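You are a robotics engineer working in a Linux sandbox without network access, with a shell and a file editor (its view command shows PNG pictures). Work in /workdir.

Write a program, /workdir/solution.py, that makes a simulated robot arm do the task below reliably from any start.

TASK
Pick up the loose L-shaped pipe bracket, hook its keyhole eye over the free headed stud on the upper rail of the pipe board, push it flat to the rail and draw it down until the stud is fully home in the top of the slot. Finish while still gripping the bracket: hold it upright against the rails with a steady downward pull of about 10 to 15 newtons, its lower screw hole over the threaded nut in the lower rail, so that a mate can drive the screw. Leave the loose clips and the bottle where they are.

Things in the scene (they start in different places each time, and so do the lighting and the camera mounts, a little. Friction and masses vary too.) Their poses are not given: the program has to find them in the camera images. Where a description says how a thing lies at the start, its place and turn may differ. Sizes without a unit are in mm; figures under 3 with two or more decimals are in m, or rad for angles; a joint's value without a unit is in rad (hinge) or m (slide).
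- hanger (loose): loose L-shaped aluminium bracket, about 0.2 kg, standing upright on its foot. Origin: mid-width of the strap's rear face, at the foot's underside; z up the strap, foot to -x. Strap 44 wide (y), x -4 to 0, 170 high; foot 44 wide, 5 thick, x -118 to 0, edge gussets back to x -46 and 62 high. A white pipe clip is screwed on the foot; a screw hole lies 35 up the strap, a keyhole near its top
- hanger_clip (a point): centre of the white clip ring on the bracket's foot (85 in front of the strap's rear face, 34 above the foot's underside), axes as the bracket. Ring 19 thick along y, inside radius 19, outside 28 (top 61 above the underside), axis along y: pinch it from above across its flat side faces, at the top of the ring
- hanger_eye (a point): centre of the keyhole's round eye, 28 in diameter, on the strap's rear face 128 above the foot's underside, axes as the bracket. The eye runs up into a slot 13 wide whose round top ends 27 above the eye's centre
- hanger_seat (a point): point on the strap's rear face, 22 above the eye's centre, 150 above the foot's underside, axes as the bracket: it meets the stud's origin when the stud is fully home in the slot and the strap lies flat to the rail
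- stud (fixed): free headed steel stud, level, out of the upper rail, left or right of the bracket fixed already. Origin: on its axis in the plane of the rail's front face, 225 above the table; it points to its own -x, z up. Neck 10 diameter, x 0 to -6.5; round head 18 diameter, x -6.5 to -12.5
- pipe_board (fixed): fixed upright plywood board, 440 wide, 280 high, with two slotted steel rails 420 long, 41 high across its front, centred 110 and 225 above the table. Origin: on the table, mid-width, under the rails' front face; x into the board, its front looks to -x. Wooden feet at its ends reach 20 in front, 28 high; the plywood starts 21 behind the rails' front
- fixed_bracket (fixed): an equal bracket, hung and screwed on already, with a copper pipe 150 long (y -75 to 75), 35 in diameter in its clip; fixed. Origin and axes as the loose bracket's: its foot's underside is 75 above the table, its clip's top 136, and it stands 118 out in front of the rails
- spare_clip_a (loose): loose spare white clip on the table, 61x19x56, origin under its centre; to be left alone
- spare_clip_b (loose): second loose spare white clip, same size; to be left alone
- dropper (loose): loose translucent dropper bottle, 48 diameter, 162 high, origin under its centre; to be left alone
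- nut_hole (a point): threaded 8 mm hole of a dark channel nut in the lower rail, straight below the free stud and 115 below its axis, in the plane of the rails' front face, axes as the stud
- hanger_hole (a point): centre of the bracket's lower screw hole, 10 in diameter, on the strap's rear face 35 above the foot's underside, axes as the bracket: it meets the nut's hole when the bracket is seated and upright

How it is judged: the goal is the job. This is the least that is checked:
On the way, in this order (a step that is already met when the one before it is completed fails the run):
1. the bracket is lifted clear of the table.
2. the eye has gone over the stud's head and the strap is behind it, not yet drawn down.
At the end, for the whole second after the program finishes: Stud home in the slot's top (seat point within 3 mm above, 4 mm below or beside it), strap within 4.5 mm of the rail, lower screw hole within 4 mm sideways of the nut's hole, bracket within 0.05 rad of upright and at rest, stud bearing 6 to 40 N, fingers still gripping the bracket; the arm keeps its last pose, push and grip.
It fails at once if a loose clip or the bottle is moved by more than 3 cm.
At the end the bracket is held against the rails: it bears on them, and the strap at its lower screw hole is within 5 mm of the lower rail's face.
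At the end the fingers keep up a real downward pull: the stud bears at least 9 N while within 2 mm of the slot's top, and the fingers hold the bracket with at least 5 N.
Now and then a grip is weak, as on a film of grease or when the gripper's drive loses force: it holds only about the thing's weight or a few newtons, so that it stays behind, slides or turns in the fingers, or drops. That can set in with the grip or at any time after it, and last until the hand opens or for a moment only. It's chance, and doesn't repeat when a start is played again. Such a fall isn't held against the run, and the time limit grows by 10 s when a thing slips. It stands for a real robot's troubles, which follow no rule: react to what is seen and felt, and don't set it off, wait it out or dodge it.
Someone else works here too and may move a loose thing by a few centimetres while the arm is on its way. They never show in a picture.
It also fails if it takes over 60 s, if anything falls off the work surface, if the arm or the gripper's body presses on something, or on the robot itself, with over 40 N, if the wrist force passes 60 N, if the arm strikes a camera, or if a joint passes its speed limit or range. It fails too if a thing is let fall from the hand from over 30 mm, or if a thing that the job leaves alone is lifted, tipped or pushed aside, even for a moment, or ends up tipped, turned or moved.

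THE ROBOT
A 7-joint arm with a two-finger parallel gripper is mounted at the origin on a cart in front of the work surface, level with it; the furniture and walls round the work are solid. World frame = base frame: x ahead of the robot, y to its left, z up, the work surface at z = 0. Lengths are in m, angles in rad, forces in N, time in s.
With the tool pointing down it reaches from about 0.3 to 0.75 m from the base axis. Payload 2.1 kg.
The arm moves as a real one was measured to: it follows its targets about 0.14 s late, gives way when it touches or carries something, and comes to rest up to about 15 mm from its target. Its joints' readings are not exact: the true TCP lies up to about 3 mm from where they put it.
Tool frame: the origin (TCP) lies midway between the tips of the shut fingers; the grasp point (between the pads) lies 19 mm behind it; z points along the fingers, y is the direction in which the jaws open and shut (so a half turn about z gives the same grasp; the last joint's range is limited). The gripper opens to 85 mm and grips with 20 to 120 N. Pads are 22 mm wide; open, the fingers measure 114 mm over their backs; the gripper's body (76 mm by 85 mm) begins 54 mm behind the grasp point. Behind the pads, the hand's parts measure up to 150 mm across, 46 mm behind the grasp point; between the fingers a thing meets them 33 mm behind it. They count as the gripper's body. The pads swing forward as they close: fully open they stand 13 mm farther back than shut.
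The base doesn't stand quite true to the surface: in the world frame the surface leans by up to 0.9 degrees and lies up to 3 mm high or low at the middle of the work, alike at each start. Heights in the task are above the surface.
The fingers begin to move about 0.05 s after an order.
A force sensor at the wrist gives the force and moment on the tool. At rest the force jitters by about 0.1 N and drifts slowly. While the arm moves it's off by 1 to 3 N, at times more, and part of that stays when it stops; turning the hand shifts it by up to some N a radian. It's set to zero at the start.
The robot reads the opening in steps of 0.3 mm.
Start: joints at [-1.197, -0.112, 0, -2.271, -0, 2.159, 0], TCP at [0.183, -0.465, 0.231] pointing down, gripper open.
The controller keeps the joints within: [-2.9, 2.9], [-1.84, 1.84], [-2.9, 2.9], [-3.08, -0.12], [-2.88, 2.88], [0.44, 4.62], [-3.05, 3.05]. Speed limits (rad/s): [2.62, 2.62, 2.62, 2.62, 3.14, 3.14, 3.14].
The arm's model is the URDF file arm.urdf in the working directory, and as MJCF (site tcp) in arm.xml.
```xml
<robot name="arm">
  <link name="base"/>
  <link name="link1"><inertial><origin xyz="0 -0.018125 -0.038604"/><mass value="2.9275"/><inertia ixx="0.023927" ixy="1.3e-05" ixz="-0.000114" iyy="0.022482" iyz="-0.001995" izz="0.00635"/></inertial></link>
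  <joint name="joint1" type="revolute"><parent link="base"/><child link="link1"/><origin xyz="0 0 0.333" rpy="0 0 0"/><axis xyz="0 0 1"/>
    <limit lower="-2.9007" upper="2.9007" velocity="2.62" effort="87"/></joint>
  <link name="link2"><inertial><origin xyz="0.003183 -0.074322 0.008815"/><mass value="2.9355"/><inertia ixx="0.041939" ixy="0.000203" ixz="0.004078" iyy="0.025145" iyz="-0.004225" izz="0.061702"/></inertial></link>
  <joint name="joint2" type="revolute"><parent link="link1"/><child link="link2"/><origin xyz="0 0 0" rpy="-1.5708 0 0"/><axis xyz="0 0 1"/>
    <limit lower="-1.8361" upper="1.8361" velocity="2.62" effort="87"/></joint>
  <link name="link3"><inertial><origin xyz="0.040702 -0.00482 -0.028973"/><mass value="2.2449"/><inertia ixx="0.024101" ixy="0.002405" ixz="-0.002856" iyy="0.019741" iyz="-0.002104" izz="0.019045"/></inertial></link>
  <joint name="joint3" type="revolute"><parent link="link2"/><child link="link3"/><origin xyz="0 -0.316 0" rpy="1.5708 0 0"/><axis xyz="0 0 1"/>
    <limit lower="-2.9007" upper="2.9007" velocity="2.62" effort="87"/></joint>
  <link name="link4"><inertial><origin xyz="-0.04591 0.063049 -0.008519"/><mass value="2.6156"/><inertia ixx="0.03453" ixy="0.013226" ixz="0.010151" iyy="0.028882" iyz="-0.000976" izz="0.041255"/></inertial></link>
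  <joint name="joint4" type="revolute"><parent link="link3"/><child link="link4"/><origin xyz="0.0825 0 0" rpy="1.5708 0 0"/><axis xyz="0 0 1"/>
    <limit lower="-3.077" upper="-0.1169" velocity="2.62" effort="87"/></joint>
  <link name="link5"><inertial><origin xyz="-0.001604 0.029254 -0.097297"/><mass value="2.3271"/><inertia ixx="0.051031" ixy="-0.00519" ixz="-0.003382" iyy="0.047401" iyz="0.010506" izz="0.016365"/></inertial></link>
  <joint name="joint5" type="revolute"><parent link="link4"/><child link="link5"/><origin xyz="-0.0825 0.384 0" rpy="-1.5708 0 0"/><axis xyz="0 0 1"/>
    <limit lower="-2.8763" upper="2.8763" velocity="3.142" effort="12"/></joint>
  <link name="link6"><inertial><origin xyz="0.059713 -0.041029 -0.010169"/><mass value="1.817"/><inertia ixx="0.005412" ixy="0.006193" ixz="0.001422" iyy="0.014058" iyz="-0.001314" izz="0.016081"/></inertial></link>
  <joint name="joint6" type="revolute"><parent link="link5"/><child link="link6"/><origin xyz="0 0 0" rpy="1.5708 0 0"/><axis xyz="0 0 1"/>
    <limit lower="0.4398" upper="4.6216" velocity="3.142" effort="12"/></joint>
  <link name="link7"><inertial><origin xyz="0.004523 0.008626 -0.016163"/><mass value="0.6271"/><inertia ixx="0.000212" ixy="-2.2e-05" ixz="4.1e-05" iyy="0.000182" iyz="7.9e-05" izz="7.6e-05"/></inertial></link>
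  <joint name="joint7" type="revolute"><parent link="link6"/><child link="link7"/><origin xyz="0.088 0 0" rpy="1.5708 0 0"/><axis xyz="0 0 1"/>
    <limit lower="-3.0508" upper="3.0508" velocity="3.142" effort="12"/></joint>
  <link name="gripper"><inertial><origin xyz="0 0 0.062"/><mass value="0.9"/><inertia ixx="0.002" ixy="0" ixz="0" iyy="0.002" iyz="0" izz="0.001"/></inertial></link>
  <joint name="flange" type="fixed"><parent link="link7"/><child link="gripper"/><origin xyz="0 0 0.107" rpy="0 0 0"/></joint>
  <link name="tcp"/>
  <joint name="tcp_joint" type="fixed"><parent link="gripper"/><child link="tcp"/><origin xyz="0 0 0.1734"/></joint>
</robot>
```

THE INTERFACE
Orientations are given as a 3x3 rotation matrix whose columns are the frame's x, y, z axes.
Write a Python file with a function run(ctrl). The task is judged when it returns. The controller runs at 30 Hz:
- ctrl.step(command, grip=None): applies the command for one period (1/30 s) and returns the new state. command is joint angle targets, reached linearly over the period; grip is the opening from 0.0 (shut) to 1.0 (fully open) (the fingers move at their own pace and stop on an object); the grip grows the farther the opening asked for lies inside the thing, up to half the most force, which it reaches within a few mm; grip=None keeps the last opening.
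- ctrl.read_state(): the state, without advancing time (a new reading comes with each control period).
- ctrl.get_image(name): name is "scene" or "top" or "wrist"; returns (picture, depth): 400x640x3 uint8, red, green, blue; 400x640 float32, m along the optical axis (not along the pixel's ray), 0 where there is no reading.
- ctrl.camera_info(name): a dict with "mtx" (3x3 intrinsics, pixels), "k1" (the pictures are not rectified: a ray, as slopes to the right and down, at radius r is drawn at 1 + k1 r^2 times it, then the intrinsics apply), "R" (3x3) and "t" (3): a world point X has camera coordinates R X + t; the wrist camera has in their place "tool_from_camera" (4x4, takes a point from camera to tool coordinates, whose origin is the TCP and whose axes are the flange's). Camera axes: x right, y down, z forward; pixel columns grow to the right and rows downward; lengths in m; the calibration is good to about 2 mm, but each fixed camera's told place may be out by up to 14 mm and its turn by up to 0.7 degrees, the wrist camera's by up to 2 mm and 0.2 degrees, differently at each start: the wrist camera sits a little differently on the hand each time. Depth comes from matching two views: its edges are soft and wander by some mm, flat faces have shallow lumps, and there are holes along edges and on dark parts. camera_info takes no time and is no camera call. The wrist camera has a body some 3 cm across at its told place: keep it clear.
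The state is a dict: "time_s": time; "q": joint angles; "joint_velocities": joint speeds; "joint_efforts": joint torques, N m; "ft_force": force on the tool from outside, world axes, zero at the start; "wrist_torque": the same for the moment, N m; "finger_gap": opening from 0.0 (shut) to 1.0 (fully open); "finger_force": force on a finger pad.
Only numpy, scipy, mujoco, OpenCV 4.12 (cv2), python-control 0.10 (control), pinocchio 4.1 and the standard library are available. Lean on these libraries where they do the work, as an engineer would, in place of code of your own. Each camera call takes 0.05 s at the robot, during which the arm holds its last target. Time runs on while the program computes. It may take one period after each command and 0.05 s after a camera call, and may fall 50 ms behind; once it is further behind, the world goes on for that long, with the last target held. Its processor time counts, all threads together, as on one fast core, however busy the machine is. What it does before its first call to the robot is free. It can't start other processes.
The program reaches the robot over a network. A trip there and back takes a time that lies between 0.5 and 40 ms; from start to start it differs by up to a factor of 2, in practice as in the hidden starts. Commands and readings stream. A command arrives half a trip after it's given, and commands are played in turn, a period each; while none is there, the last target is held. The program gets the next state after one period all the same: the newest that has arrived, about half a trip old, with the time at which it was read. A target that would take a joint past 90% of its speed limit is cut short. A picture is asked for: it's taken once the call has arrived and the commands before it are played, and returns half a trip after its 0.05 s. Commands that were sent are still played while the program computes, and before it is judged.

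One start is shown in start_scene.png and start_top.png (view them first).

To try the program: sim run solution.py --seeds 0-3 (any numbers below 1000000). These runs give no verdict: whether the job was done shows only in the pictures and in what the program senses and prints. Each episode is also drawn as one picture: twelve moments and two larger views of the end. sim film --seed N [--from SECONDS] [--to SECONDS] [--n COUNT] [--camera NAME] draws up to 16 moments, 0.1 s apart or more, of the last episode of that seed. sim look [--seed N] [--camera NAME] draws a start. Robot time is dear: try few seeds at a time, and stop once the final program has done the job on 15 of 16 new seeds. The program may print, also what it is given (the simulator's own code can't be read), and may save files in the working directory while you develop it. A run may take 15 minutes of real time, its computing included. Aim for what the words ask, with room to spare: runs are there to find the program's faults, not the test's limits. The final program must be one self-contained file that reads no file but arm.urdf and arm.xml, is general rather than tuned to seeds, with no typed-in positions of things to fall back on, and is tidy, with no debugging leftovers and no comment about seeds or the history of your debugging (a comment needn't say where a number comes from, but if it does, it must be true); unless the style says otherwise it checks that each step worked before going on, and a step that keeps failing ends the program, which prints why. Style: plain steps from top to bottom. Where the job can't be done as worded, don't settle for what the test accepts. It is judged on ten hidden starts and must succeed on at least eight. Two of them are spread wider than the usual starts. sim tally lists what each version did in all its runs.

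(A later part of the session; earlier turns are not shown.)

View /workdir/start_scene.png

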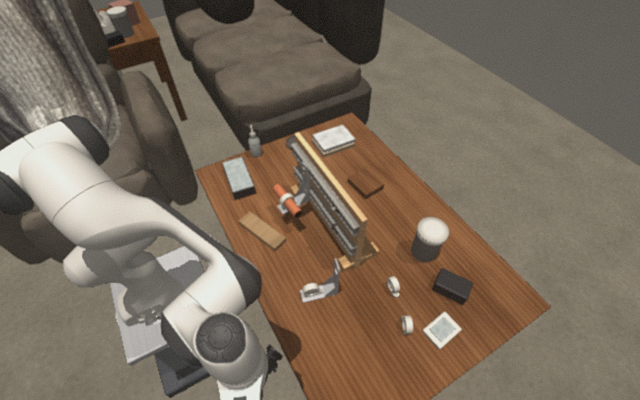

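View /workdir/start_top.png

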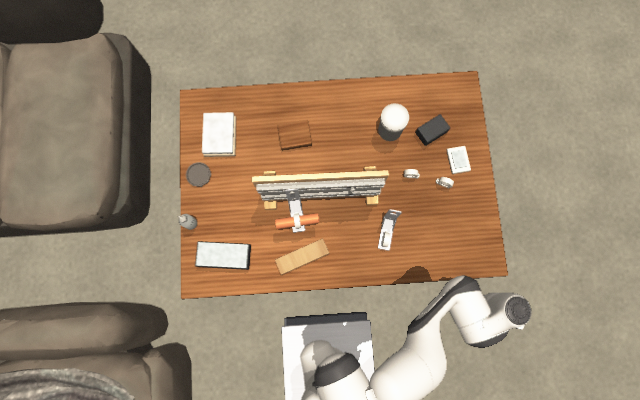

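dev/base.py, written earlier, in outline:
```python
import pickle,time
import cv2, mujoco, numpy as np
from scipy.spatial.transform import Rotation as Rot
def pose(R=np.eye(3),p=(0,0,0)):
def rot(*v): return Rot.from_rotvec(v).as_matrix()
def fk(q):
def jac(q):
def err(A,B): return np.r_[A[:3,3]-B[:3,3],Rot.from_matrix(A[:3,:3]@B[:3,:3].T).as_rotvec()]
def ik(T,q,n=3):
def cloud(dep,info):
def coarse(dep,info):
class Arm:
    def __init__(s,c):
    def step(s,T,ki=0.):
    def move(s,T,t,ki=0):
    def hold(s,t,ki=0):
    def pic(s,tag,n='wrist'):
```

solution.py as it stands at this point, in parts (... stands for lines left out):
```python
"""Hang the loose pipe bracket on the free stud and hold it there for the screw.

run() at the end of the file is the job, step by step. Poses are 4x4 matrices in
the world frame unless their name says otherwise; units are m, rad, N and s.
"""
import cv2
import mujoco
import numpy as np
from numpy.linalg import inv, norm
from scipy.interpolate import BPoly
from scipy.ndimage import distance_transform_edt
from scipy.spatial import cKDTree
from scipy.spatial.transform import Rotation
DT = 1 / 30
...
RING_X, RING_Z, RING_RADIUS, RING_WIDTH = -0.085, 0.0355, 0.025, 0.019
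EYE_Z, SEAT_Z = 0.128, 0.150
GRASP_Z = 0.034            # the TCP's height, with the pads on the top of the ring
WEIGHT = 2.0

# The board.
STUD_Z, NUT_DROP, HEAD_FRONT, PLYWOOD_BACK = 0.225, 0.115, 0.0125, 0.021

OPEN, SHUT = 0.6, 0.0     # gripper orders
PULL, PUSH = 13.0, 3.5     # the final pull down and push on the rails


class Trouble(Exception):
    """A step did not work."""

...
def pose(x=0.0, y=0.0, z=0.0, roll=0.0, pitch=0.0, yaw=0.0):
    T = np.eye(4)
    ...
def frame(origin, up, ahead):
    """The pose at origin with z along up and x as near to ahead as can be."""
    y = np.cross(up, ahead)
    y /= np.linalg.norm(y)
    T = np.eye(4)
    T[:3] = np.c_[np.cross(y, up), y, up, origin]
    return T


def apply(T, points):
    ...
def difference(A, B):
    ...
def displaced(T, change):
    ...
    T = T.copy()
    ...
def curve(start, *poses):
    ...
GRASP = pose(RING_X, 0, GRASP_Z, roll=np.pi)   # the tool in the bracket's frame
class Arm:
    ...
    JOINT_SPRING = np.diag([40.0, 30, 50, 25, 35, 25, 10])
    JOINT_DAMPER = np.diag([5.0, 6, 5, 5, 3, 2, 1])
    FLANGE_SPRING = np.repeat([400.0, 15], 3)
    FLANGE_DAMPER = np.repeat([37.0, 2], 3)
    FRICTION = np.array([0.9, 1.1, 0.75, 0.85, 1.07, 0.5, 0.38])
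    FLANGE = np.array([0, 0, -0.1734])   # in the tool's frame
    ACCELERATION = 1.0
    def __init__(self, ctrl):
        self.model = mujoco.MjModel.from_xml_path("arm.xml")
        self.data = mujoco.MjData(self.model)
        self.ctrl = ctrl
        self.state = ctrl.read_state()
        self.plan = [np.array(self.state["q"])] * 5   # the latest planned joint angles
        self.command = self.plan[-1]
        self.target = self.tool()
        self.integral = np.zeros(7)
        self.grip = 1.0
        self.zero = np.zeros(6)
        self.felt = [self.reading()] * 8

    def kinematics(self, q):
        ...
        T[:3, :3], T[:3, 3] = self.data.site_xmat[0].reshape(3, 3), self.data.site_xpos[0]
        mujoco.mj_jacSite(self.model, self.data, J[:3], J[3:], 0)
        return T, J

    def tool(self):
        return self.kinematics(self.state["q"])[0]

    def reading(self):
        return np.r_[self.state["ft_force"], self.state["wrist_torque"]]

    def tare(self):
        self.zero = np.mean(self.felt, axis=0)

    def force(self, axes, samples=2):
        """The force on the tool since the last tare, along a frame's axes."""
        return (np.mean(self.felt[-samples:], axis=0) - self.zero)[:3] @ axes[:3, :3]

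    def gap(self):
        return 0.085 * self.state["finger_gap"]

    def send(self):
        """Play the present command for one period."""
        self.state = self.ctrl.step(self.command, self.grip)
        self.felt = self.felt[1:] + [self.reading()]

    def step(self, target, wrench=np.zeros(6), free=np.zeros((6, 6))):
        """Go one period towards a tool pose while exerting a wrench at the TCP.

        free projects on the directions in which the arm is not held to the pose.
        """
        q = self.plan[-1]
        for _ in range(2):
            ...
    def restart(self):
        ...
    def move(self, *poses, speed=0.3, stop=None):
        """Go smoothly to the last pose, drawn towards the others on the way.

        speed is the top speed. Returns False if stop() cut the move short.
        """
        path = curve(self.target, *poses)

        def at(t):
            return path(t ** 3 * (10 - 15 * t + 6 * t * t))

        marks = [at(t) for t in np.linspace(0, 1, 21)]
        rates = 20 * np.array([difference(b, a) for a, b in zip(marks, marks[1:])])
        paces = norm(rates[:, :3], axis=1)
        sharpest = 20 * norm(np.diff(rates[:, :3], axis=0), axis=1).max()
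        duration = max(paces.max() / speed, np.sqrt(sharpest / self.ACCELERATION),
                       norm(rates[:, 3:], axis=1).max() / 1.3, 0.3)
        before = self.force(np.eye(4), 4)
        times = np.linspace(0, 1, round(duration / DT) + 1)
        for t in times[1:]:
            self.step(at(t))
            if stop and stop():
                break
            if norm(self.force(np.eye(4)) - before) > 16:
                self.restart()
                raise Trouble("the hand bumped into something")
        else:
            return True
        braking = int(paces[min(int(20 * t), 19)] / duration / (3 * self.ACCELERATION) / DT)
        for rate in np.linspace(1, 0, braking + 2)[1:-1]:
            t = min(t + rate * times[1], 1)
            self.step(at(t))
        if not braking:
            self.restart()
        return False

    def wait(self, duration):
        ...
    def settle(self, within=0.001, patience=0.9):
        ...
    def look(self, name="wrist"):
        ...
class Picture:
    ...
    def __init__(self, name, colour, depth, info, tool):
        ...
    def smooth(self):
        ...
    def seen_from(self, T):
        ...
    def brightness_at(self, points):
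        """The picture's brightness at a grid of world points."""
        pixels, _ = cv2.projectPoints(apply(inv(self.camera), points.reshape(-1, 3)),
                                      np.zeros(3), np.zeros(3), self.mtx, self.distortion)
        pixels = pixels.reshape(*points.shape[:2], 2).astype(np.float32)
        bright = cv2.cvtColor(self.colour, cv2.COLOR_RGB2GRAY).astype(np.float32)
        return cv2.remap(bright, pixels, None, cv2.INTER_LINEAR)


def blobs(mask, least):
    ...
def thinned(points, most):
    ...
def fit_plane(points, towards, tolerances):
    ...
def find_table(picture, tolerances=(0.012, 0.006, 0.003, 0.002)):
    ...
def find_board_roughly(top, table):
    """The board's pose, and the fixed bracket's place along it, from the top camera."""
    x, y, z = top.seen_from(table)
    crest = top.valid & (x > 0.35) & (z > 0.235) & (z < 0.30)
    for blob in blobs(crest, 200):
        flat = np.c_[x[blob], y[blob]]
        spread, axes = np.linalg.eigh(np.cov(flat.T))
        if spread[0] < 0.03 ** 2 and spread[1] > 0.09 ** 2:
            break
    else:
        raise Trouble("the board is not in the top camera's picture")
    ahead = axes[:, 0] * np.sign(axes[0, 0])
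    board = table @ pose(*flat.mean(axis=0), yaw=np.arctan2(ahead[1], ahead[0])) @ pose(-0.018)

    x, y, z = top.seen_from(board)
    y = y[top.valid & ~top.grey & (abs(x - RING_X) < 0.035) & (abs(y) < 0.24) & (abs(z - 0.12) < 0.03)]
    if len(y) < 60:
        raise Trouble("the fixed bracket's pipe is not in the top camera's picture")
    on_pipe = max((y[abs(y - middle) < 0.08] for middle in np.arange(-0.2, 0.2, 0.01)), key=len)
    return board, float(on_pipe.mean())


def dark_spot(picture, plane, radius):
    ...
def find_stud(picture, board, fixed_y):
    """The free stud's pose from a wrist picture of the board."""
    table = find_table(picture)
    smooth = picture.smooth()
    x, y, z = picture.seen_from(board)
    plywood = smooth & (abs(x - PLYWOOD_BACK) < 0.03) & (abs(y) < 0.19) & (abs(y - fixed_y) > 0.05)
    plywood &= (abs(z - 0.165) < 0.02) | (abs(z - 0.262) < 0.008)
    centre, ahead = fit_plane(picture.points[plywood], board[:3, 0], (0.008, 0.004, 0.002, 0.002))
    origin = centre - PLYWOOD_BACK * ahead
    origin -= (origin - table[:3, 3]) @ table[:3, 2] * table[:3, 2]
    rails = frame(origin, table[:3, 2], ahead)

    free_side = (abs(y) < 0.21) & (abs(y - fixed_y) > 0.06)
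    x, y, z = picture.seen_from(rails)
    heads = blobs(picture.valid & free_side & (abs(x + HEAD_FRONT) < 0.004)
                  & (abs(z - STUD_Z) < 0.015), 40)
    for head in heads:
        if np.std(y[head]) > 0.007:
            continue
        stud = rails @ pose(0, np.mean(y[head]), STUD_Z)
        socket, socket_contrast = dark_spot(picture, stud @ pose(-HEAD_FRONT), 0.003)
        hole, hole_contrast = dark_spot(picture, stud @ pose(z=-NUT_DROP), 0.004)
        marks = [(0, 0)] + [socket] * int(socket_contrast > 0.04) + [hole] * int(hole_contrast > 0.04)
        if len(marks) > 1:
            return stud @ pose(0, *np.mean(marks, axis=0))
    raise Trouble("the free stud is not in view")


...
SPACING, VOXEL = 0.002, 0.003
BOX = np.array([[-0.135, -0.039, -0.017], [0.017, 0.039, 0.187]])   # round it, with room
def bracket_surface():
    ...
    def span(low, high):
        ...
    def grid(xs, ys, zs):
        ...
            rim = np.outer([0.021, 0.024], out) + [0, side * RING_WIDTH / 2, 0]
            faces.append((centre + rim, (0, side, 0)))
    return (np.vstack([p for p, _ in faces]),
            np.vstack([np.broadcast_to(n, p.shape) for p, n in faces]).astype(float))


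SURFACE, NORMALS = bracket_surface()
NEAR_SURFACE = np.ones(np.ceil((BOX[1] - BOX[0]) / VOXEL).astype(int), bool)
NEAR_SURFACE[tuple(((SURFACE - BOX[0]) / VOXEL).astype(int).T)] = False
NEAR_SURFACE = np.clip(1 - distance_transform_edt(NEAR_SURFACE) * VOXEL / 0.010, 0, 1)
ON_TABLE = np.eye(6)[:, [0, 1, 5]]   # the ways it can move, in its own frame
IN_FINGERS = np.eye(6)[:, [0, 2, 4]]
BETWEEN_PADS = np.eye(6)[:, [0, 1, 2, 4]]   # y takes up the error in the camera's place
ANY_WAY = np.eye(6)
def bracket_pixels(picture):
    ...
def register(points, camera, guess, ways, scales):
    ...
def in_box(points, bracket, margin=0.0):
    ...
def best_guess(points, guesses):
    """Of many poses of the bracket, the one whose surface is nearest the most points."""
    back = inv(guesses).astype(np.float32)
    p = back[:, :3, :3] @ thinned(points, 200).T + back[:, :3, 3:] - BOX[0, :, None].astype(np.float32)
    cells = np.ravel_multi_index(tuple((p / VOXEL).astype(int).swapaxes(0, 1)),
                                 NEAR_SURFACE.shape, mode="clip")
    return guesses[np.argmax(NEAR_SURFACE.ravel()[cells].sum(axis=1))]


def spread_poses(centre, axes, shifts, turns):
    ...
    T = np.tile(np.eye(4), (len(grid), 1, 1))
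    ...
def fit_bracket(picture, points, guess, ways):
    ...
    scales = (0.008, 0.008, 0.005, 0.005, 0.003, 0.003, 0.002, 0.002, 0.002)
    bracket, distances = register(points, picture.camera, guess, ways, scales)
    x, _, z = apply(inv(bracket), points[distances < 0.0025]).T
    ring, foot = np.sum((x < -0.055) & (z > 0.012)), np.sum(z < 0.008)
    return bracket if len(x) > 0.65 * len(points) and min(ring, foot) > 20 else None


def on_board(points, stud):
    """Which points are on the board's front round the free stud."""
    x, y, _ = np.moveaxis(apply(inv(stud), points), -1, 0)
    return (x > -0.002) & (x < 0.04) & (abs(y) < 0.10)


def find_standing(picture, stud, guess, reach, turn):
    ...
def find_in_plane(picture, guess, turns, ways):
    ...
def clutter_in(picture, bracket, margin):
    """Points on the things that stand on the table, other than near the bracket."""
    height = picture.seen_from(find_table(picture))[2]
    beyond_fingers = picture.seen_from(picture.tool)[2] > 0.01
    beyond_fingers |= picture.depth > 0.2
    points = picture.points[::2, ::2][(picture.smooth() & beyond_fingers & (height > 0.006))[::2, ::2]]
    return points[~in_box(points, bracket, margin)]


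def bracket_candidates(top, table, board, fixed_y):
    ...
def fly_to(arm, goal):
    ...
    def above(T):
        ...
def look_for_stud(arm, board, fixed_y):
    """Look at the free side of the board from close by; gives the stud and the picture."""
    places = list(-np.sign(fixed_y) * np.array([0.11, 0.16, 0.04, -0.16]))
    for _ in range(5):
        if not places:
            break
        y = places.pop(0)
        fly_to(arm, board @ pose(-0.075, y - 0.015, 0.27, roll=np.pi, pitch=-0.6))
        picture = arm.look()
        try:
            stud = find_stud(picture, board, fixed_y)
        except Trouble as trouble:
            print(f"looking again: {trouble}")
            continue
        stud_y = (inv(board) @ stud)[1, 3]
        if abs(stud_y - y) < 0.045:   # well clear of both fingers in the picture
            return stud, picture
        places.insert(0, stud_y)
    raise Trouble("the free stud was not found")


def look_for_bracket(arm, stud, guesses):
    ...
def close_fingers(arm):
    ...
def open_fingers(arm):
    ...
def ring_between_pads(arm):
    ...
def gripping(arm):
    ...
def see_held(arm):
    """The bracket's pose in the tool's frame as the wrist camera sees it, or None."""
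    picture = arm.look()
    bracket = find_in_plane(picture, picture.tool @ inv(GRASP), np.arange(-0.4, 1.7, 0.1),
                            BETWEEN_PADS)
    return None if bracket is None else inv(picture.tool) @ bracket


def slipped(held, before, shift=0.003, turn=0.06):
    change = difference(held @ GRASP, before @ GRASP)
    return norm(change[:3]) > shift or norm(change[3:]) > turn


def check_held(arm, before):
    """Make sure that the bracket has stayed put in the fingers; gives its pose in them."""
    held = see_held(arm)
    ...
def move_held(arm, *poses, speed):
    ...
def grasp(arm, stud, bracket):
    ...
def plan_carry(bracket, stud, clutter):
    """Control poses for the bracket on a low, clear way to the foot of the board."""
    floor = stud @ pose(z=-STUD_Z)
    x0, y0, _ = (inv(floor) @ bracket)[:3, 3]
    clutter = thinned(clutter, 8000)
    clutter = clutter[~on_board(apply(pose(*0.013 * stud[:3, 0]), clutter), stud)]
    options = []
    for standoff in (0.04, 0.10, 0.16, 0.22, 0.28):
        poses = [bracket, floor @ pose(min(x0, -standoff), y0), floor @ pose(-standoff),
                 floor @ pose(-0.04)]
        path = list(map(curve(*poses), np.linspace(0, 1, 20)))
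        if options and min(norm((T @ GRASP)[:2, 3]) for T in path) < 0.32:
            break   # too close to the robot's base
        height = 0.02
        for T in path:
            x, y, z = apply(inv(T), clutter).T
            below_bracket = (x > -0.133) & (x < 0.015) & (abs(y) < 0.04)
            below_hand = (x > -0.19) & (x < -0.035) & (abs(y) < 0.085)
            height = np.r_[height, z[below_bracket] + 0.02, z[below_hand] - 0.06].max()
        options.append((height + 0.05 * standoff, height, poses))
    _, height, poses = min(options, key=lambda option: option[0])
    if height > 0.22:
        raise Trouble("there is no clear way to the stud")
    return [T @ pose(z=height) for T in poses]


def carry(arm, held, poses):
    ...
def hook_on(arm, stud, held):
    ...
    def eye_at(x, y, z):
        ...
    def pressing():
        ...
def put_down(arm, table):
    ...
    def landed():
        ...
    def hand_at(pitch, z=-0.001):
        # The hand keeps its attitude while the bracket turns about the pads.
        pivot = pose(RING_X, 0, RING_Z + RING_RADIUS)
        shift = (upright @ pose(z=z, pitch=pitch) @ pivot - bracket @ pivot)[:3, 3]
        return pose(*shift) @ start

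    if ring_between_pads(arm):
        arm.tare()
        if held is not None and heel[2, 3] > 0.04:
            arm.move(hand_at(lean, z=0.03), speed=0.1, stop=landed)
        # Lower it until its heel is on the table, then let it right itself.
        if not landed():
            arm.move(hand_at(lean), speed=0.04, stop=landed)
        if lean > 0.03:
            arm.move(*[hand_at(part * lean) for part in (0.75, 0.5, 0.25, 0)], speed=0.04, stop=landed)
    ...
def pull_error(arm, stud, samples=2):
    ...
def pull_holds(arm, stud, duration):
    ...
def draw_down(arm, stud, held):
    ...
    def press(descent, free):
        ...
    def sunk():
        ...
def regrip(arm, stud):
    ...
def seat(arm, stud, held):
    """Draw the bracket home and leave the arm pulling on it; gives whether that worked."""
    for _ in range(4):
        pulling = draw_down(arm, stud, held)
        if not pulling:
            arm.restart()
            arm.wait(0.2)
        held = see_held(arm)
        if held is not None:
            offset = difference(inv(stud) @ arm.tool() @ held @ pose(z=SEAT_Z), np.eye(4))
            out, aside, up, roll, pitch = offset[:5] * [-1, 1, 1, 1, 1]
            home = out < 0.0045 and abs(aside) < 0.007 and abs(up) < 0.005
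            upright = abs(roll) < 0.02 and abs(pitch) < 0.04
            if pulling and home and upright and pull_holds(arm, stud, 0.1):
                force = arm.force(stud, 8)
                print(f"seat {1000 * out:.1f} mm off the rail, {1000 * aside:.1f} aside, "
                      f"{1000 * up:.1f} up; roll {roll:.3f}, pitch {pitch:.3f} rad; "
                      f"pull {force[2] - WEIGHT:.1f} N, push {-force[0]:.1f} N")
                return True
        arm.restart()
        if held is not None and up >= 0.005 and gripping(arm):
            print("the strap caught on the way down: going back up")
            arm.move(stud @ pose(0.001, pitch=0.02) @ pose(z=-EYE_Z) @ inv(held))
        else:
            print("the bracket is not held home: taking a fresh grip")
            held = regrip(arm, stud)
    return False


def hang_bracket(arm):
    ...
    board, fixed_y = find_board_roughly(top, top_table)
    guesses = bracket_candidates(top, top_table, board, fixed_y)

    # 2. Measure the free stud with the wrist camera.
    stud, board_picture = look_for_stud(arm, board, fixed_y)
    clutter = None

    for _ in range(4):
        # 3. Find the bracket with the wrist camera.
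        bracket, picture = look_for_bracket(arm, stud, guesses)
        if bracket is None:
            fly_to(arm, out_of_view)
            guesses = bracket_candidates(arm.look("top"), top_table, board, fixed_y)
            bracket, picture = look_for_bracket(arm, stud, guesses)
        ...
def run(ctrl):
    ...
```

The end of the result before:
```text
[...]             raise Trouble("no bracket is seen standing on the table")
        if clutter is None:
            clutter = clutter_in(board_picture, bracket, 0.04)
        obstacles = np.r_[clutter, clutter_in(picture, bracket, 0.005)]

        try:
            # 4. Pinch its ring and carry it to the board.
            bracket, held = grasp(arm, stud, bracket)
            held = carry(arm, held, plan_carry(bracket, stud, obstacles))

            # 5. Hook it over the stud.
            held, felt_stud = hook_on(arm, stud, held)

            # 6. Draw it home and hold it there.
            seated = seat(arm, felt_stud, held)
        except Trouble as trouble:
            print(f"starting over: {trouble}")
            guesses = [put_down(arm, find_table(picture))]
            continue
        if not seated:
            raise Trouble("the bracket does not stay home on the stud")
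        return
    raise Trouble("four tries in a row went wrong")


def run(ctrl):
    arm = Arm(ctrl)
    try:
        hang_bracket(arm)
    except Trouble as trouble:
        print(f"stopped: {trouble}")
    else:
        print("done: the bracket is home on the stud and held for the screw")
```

```bash
cd /workdir; python3 - <<'E'
s=open('solution.py').read()
def rep(a,b):
    global s
    assert a in s,a
    s=s.replace(a,b)
rep('''run() at the end of the file is the job, step by step. Poses are 4x4 matrices in
the world frame unless their name says otherwise; units are m, rad, N and s.''','''hang_bracket(), near the end of the file, is the job step by step. Poses are 4x4
matrices in the world frame, but "held" is the bracket's pose in the tool's frame.
Units are m, rad, N and s.''')
rep("OPEN, SHUT = 0.6, 0.0     #","OPEN, SHUT = 0.6, 0.0      #")
rep("np.linalg.norm(y)","norm(y)")
rep('''    def reading(self):
        return np.r_[self.state["ft_force"], self.state["wrist_torque"]]

''','')
rep('''np.zeros(6)
        self.felt = [self.reading()] * 8''','''np.zeros(3)
        self.felt = [self.state["ft_force"]] * 8      # the latest force readings''')
rep("[self.reading()]",'[self.state["ft_force"]]')
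rep("(np.mean(self.felt[-samples:], axis=0) - self.zero)[:3] @","(np.mean(self.felt[-samples:], axis=0) - self.zero) @")
rep('''    y = y[top.valid & ~top.grey & (abs(x - RING_X) < 0.035) & (abs(y) < 0.24) & (abs(z - 0.12) < 0.03)]
''','''    pipe_zone = (abs(x - RING_X) < 0.035) & (abs(y) < 0.24) & (abs(z - 0.12) < 0.03)
    y = y[top.valid & ~top.grey & pipe_zone]
''')
rep('''def on_board(points, stud):''','''def on_board(points, stud, margin=0.002):''')
rep("np.moveaxis(apply(inv(stud), points), -1, 0)","apply(inv(stud), points).T")
rep("(x > -0.002) & (x < 0.04)","(x > -margin) & (x < 0.04)")
rep("on_board(apply(pose(*0.013 * stud[:3, 0]), clutter), stud)","on_board(clutter, stud, margin=0.015)")
rep('''    for _ in range(5):
        if not places:
            break
        y =''','''    for _ in range(4):
        y =''')
rep('''            arm.move(*[hand_at(part * lean) for part in (0.75, 0.5, 0.25, 0)], speed=0.04, stop=landed)''','''            arc = [hand_at(part * lean) for part in (0.75, 0.5, 0.25, 0)]
            arm.move(*arc, speed=0.04, stop=landed)''')
rep('''        marks = [(0, 0)] + [socket] * int(socket_contrast > 0.04) + [hole] * int(hole_contrast > 0.04)
        if len(marks) > 1:
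            return stud @ pose(0, *np.mean(marks, axis=0))''','''        marks = [spot for spot, contrast in spots if contrast > 0.04]
        if marks:
            return stud @ pose(0, *np.mean([(0, 0), *marks], axis=0))''')
rep('''        socket, socket_contrast = dark_spot(picture, stud @ pose(-HEAD_FRONT), 0.003)
        hole, hole_contrast = dark_spot(picture, stud @ pose(z=-NUT_DROP), 0.004)
''','''        # Average the head's place with those of its socket and of the nut's hole.
        spots = (dark_spot(picture, stud @ pose(-HEAD_FRONT), 0.003),
                 dark_spot(picture, stud @ pose(z=-NUT_DROP), 0.004))
''')
rep('''    p = back[:, :3, :3] @ thinned(points, 200).T + back[:, :3, 3:] - BOX[0, :, None].astype(np.float32)
''','''    back[:, :3, 3] -= BOX[0]
    p = back[:, :3, :3] @ thinned(points, 200).T + back[:, :3, 3:]
''')
rep('''    points = picture.points[::2, ::2][(picture.smooth() & beyond_fingers & (height > 0.006))[::2, ::2]]
''','''    raised = picture.smooth() & beyond_fingers & (height > 0.006)
    points = picture.points[::2, ::2][raised[::2, ::2]]
''')
rep("NEAR_SURFACE = np.ones","# A voxel grid over BOX that falls from 1 on the surface to 0 at 10 mm from it.\nNEAR_SURFACE = np.ones")
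rep('''def slipped(held, before, shift=0.003, turn=0.06):
''','''def slipped(held, before, shift=0.003, turn=0.06):
    """Whether the bracket has slid or turned at the pads."""
''')
rep("        braking = int(","        # Brake along the path, or stop dead from a crawl.\n        braking = int(")
open('solution.py','w').write(s)
E
awk 'length>100' solution.py; sed -n 345,565p solution.py
cat > dev/t3.py <<'E'
import pickle,glob,sys;sys.path[:0]=['.','dev']
from solution import *
from base import fk
for f in sorted(glob.glob('dev/r_*.pkl'))[1:]:
    _,pics=pickle.load(open(f,'rb'));row=[];ref=None
    for gain in ((1,1,1),(.6,.6,.6),(1.4,1.4,1.4),(1.08,1,.88),(.88,1,1.1)):
        P=lambda p:Picture(p['tag'],np.clip(p['im']*np.array(gain),0,255).astype('u1'),p['dep'],p['info'],fk(p['st']['q']))
        try:
            top=P(pics[0]);t=find_table(top,(.02,.012,.008,.008));b,fy=find_board_roughly(top,t);g=bracket_candidates(top,t,b,fy)
            s=find_stud(P(pics[1]),b,fy);h=find_standing(P(pics[2]),s,g[0],.08,np.pi)
            k=[p for p in pics if p['st']['finger_force']>50][0];k=P(k);e=find_in_plane(k,k.tool@inv(GRASP),np.arange(-.4,1.7,.1),BETWEEN_PADS)
            v=np.r_[s[:3,3],h[:3,3],e[:3,3]];ref=v if ref is None else ref;row.append(round(1e3*abs(v-ref).max(),1))
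        except Exception as x: row.append(repr(x)[:40])
    print(f,'fixed %.3f stud %.3f board'%(fy,(inv(b)@s)[1,3]),b[:2,3].round(2),round(np.arctan2(b[1,0],b[0,0]),2),*row)
E
python3 dev/t3.py
```

```text
    patch = np.minimum(patch, np.median(patch[np.hypot(y, z) < 0.009]))
    inner, outer = (cv2.GaussianBlur(patch, None, k * radius / step) for k in (0.5, 0.9))
    contrast = np.where(np.hypot(y, z) < reach * step, 1 - inner / (outer + 1), 0)
    best = np.argmax(contrast)
    return np.array([y.flat[best], z.flat[best]]), contrast.flat[best]


def find_stud(picture, board, fixed_y):
    """The free stud's pose from a wrist picture of the board."""
    table = find_table(picture)
    smooth = picture.smooth()
    x, y, z = picture.seen_from(board)
    plywood = smooth & (abs(x - PLYWOOD_BACK) < 0.03) & (abs(y) < 0.19) & (abs(y - fixed_y) > 0.05)
    plywood &= (abs(z - 0.165) < 0.02) | (abs(z - 0.262) < 0.008)
    centre, ahead = fit_plane(picture.points[plywood], board[:3, 0], (0.008, 0.004, 0.002, 0.002))
    origin = centre - PLYWOOD_BACK * ahead
    origin -= (origin - table[:3, 3]) @ table[:3, 2] * table[:3, 2]
    rails = frame(origin, table[:3, 2], ahead)

    free_side = (abs(y) < 0.21) & (abs(y - fixed_y) > 0.06)
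    x, y, z = picture.seen_from(rails)
    heads = blobs(picture.valid & free_side & (abs(x + HEAD_FRONT) < 0.004)
                  & (abs(z - STUD_Z) < 0.015), 40)
    for head in heads:
        if np.std(y[head]) > 0.007:
            continue
        stud = rails @ pose(0, np.mean(y[head]), STUD_Z)
        # Average the head's place with those of its socket and of the nut's hole.
        spots = (dark_spot(picture, stud @ pose(-HEAD_FRONT), 0.003),
                 dark_spot(picture, stud @ pose(z=-NUT_DROP), 0.004))
        marks = [spot for spot, contrast in spots if contrast > 0.04]
        if marks:
            return stud @ pose(0, *np.mean([(0, 0), *marks], axis=0))
    raise Trouble("the free stud is not in view")


# ---------------------------------------------------------------- the bracket

SPACING, VOXEL = 0.002, 0.003
BOX = np.array([[-0.135, -0.039, -0.017], [0.017, 0.039, 0.187]])   # round it, with room


def bracket_surface():
    """Points on the bracket's faces, and their normals."""
    def span(low, high):
        return np.linspace(low, high, round((high - low) / SPACING) + 1)

    def grid(xs, ys, zs):
        return np.stack(np.meshgrid(xs, ys, zs), axis=-1).reshape(-1, 3)

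    across = span(-0.022, 0.022)
    faces = []
    for x, facing in ((-0.004, -1), (0.0, 1)):
        p = grid(x, across, span(0, 0.170))
        eye = np.hypot(p[:, 1], p[:, 2] - EYE_Z) < 0.014
        slot = (abs(p[:, 1]) < 0.0065) & (p[:, 2] > EYE_Z) & (p[:, 2] < EYE_Z + 0.027)
        faces.append((p[~eye & ~slot], (facing, 0, 0)))
    for z, facing in ((0.005, 1), (0.0, -1)):
        faces.append((grid(span(-0.118, 0), across, z), (0, 0, facing)))
    faces.append((grid(-0.002, across, 0.170), (0, 0, 1)))
    for side in (-1, 1):
        for y, facing in ((0.022, 1), (0.019, -1)):
            p = grid(span(-0.046, -0.004), side * y, span(0.005, 0.062))
            under_slope = p[:, 2] - 0.005 < (p[:, 0] + 0.046) * 57 / 42
            faces.append((p[under_slope], (0, side * facing, 0)))
    for angle in np.linspace(0, 2 * np.pi, 80, endpoint=False):
        out = np.array([np.cos(angle), 0, np.sin(angle)])
        centre = np.array([RING_X, 0, RING_Z])
        line = grid(0, span(-RING_WIDTH / 2, RING_WIDTH / 2), 0)
        faces.append((centre + RING_RADIUS * out + line, out))
        faces.append((centre + 0.020 * out + line, -out))
        for side in (-1, 1):
            rim = np.outer([0.021, 0.024], out) + [0, side * RING_WIDTH / 2, 0]
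            faces.append((centre + rim, (0, side, 0)))
    return (np.vstack([p for p, _ in faces]),
            np.vstack([np.broadcast_to(n, p.shape) for p, n in faces]).astype(float))


SURFACE, NORMALS = bracket_surface()
# A voxel grid over BOX that falls from 1 on the surface to 0 at 10 mm from it.
NEAR_SURFACE = np.ones(np.ceil((BOX[1] - BOX[0]) / VOXEL).astype(int), bool)
NEAR_SURFACE[tuple(((SURFACE - BOX[0]) / VOXEL).astype(int).T)] = False
NEAR_SURFACE = np.clip(1 - distance_transform_edt(NEAR_SURFACE) * VOXEL / 0.010, 0, 1)
ON_TABLE = np.eye(6)[:, [0, 1, 5]]   # the ways it can move, in its own frame
IN_FINGERS = np.eye(6)[:, [0, 2, 4]]
BETWEEN_PADS = np.eye(6)[:, [0, 1, 2, 4]]   # y takes up the error in the camera's place
ANY_WAY = np.eye(6)


def bracket_pixels(picture):
    """The grey pixels of a wrist picture that are not on the gripper."""
    x, y, z = picture.seen_from(picture.tool)
    fingers = (abs(x) < 0.022) & (abs(y) > 0.012) & (abs(y) < 0.08) & (z < 0.004)
    body = (abs(x) < 0.045) & (z < -0.045)
    return picture.smooth() & picture.grey & ~fingers & ~body


def register(points, camera, guess, ways, scales):
    """Fit the bracket to points (robust ICP); gives its pose and the points' distances."""
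    facing = np.sum((apply(inv(guess), camera[:3, 3]) - SURFACE) * NORMALS, axis=1) > 0
    surface, normals = SURFACE[facing], NORMALS[facing]
    tree = cKDTree(surface, balanced_tree=False, compact_nodes=False)
    for scale in scales:
        p = apply(inv(guess), points)
        distance, nearest = tree.query(p)
        offset, normal = p - surface[nearest], normals[nearest]
        above = np.sum(offset * normal, axis=1)
        beside = offset - above[:, None] * normal
        overhang = norm(beside, axis=1) + 1e-9
        outside = overhang > 0.75 * SPACING
        direction = np.r_[normal, (beside / overhang[:, None])[outside]]
        residual = np.r_[above, overhang[outside] - 0.5 * SPACING]
        weight = (1 + (np.r_[distance, distance[outside]] / scale) ** 2) ** -2
        A = np.c_[direction, np.cross(np.r_[p, p[outside]], direction)] @ ways
        damping = ways.T * np.repeat([0.2, 0.0005], 3) @ ways
        change = np.linalg.solve(A.T * weight @ A + damping, A.T @ (weight * residual))
        guess = guess @ displaced(np.eye(4), ways @ change)
    return guess, tree.query(apply(inv(guess), points))[0]


def in_box(points, bracket, margin=0.0):
    p = apply(inv(bracket), points)
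    return np.all((p > BOX[0] - margin) & (p < BOX[1] + margin), axis=1)


def best_guess(points, guesses):
    """Of many poses of the bracket, the one whose surface is nearest the most points."""
    back = inv(guesses).astype(np.float32)
    back[:, :3, 3] -= BOX[0]
    p = back[:, :3, :3] @ thinned(points, 200).T + back[:, :3, 3:]
    cells = np.ravel_multi_index(tuple((p / VOXEL).astype(int).swapaxes(0, 1)),
                                 NEAR_SURFACE.shape, mode="clip")
    return guesses[np.argmax(NEAR_SURFACE.ravel()[cells].sum(axis=1))]


def spread_poses(centre, axes, shifts, turns):
    """The poses on a grid of shifts along two of a frame's axes and turns about the third."""
    grid = np.stack(np.meshgrid(shifts, shifts, turns), axis=-1).reshape(-1, 3)
    changes = grid @ axes.T
    T = np.tile(np.eye(4), (len(grid), 1, 1))
    T[:, :3, :3], T[:, :3, 3] = Rotation.from_rotvec(changes[:, 3:]).as_matrix(), changes[:, :3]
    return centre @ T


def fit_bracket(picture, points, guess, ways):
    """Refine a guess; gives None unless the points show both the ring and the foot."""
    points = thinned(points[in_box(points, guess)], 900)
    if len(points) < 150:
        return None
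    scales = (0.008, 0.008, 0.005, 0.005, 0.003, 0.003, 0.002, 0.002, 0.002)
    bracket, distances = register(points, picture.camera, guess, ways, scales)
    x, _, z = apply(inv(bracket), points[distances < 0.0025]).T
    ring, foot = np.sum((x < -0.055) & (z > 0.012)), np.sum(z < 0.008)
    return bracket if len(x) > 0.65 * len(points) and min(ring, foot) > 20 else None


def on_board(points, stud, margin=0.002):
    """Which points are on the board's front round the free stud."""
    x, y, _ = apply(inv(stud), points).T
    return (x > -margin) & (x < 0.04) & (abs(y) < 0.10)


def find_standing(picture, stud, guess, reach, turn):
    """The bracket standing on the table, within a shift and a turn of a guess; or None."""
    table = find_table(picture)
    middle = inv(table) @ guess @ pose(-0.05)
    middle = table @ pose(*middle[:2, 3], yaw=np.arctan2(middle[1, 0], middle[0, 0]))
    x, y, z = picture.seen_from(middle)
    near = (np.hypot(x, y) < 0.075 + reach) & (z > 0.002) & (z < 0.18)
    points = picture.points[bracket_pixels(picture) & near]
    points = points[~on_board(points, stud)]
    if len(points) < 150:
        return None
    guesses = spread_poses(middle, ON_TABLE, np.arange(-reach, reach + 0.001, 0.008),
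                           np.arange(-turn, turn + 0.01, 0.17)) @ pose(0.05)
    return fit_bracket(picture, points, best_guess(points, guesses), ANY_WAY)


def find_in_plane(picture, guess, turns, ways):
    """The bracket in the plane of a guess, slid or turned about its ring; or None."""
    ring = pose(RING_X, 0, RING_Z)
    x, y, z = picture.seen_from(guess @ ring)
    points = picture.points[bracket_pixels(picture) & (abs(y) < 0.03) & (np.hypot(x, z) < 0.11)]
    if len(points) < 150:
        return None
    guesses = spread_poses(guess @ ring, IN_FINGERS, np.arange(-0.035, 0.036, 0.005), turns)
    return fit_bracket(picture, points, best_guess(points, guesses @ inv(ring)), ways)


def clutter_in(picture, bracket, margin):
    """Points on the things that stand on the table, other than near the bracket."""
    height = picture.seen_from(find_table(picture))[2]
    beyond_fingers = picture.seen_from(picture.tool)[2] > 0.01
    beyond_fingers |= picture.depth > 0.2
    raised = picture.smooth() & beyond_fingers & (height > 0.006)
    points = picture.points[::2, ::2][raised[::2, ::2]]
    return points[~in_box(points, bracket, margin)]


def bracket_candidates(top, table, board, fixed_y):
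    """Rough poses of things as tall and thin as the strap, the likeliest first."""
    x, y, z = top.seen_from(table)
    u, v, _ = top.seen_from(board)
    fixtures = (abs(u - 0.01) < 0.045) & (abs(v) < 0.245)
    fixtures |= (abs(u + 0.06) < 0.075) & (abs(v - fixed_y) < 0.095)
    usable = top.valid & ~fixtures & (x > 0.25) & (np.hypot(x, y) < 0.8) & (z > -0.03)
    arm_parts = cv2.dilate((top.valid & (z > 0.30)).astype(np.uint8), np.ones((15, 15))) > 0
    low = usable & top.grey & (z < 0.07)
    low = np.c_[x[low], y[low]]
    candidates = []
    for blob in blobs(usable & ~arm_parts & (z > 0.07), 6):
        strap = np.array([x[blob].mean(), y[blob].mean()])
        offsets = low[norm(low - strap, axis=1) < 0.14] - strap
        # A foot is a narrow grey strip that runs out from the strap.
        yaws = np.arange(-np.pi, np.pi, 0.1)
        along = -offsets @ [np.cos(yaws), np.sin(yaws)]
        across = abs(offsets @ [-np.sin(yaws), np.cos(yaws)])
        beside = (along > 0.04) & (along < 0.11) & (across < 0.05)
        scores = np.sum(beside * np.where(across < 0.025, 1, -1), axis=0) - 0.2 * blob.sum()
        candidates.append((scores.max(), table @ pose(*strap, yaw=yaws[scores.argmax()])))
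    return [T for score, T in sorted(candidates, key=lambda candidate: -candidate[0]) if score > 0]
dev/r_219848.pkl fixed 0.089 stud -0.099 board [0.63 0.  ] -0.07 0.0 0.3 0.3 0.2 0.4
dev/r_219849.pkl fixed 0.090 stud -0.096 board [0.65 0.02] -0.07 0.0 0.2 0.1 0.1 0.1
dev/r_219854.pkl fixed -0.087 stud 0.105 board [ 0.67 -0.01] 0.0 0.0 0.2 0.1 0.1 0.4
dev/r_220003.pkl fixed 0.087 stud -0.103 board [0.67 0.02] 0.14 0.0 0.1 0.4 0.3 0.1
dev/r_221497.pkl fixed -0.109 stud 0.116 board [0.64 0.06] 0.06 0.0 0.2 0.9 0.4 0.8
dev/r_221951.pkl fixed 0.094 stud -0.113 board [ 0.61 -0.04] 0.0 0.0 0.3 0.1 0.2 0.2
dev/r_222535.pkl fixed -0.106 stud 0.107 board [ 0.58 -0.02] 0.21 0.0 0.1 0.1 0.3 0.5
dev/r_223017.pkl fixed -0.114 stud 0.112 board [0.66 0.03] 0.2 0.0 0.2 0.2 0.4 0.1
dev/r_223593.pkl fixed 0.073 stud -0.100 board [0.62 0.09] -0.04 0.0 0.2 0.3 0.2 0.5
dev/r_224108.pkl fixed -0.100 stud 0.118 board [0.6  0.02] -0.09 0.0 0.3 0.2 0.2 0.3
dev/r_224592.pkl fixed 0.085 stud -0.098 board [0.56 0.15] -0.04 0.0 0.4 0.4 0.1 0.4
dev/r_225840.pkl fixed 0.073 stud -0.100 board [0.62 0.09] -0.04 0.0 0.1 0.3 1.0 1.4
dev/r_226286.pkl fixed 0.106 stud -0.095 board [ 0.65 -0.03] -0.0 0.0 0.2 0.0 0.2 0.1
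dev/r_227141.pkl fixed -0.102 stud 0.088 board [0.63 0.08] 0.26 0.0 0.1 0.1 0.3 0.6
dev/r_227505.pkl fixed -0.092 stud 0.083 board [ 0.63 -0.01] -0.07 0.0 0.2 0.1 0.1 0.5
```

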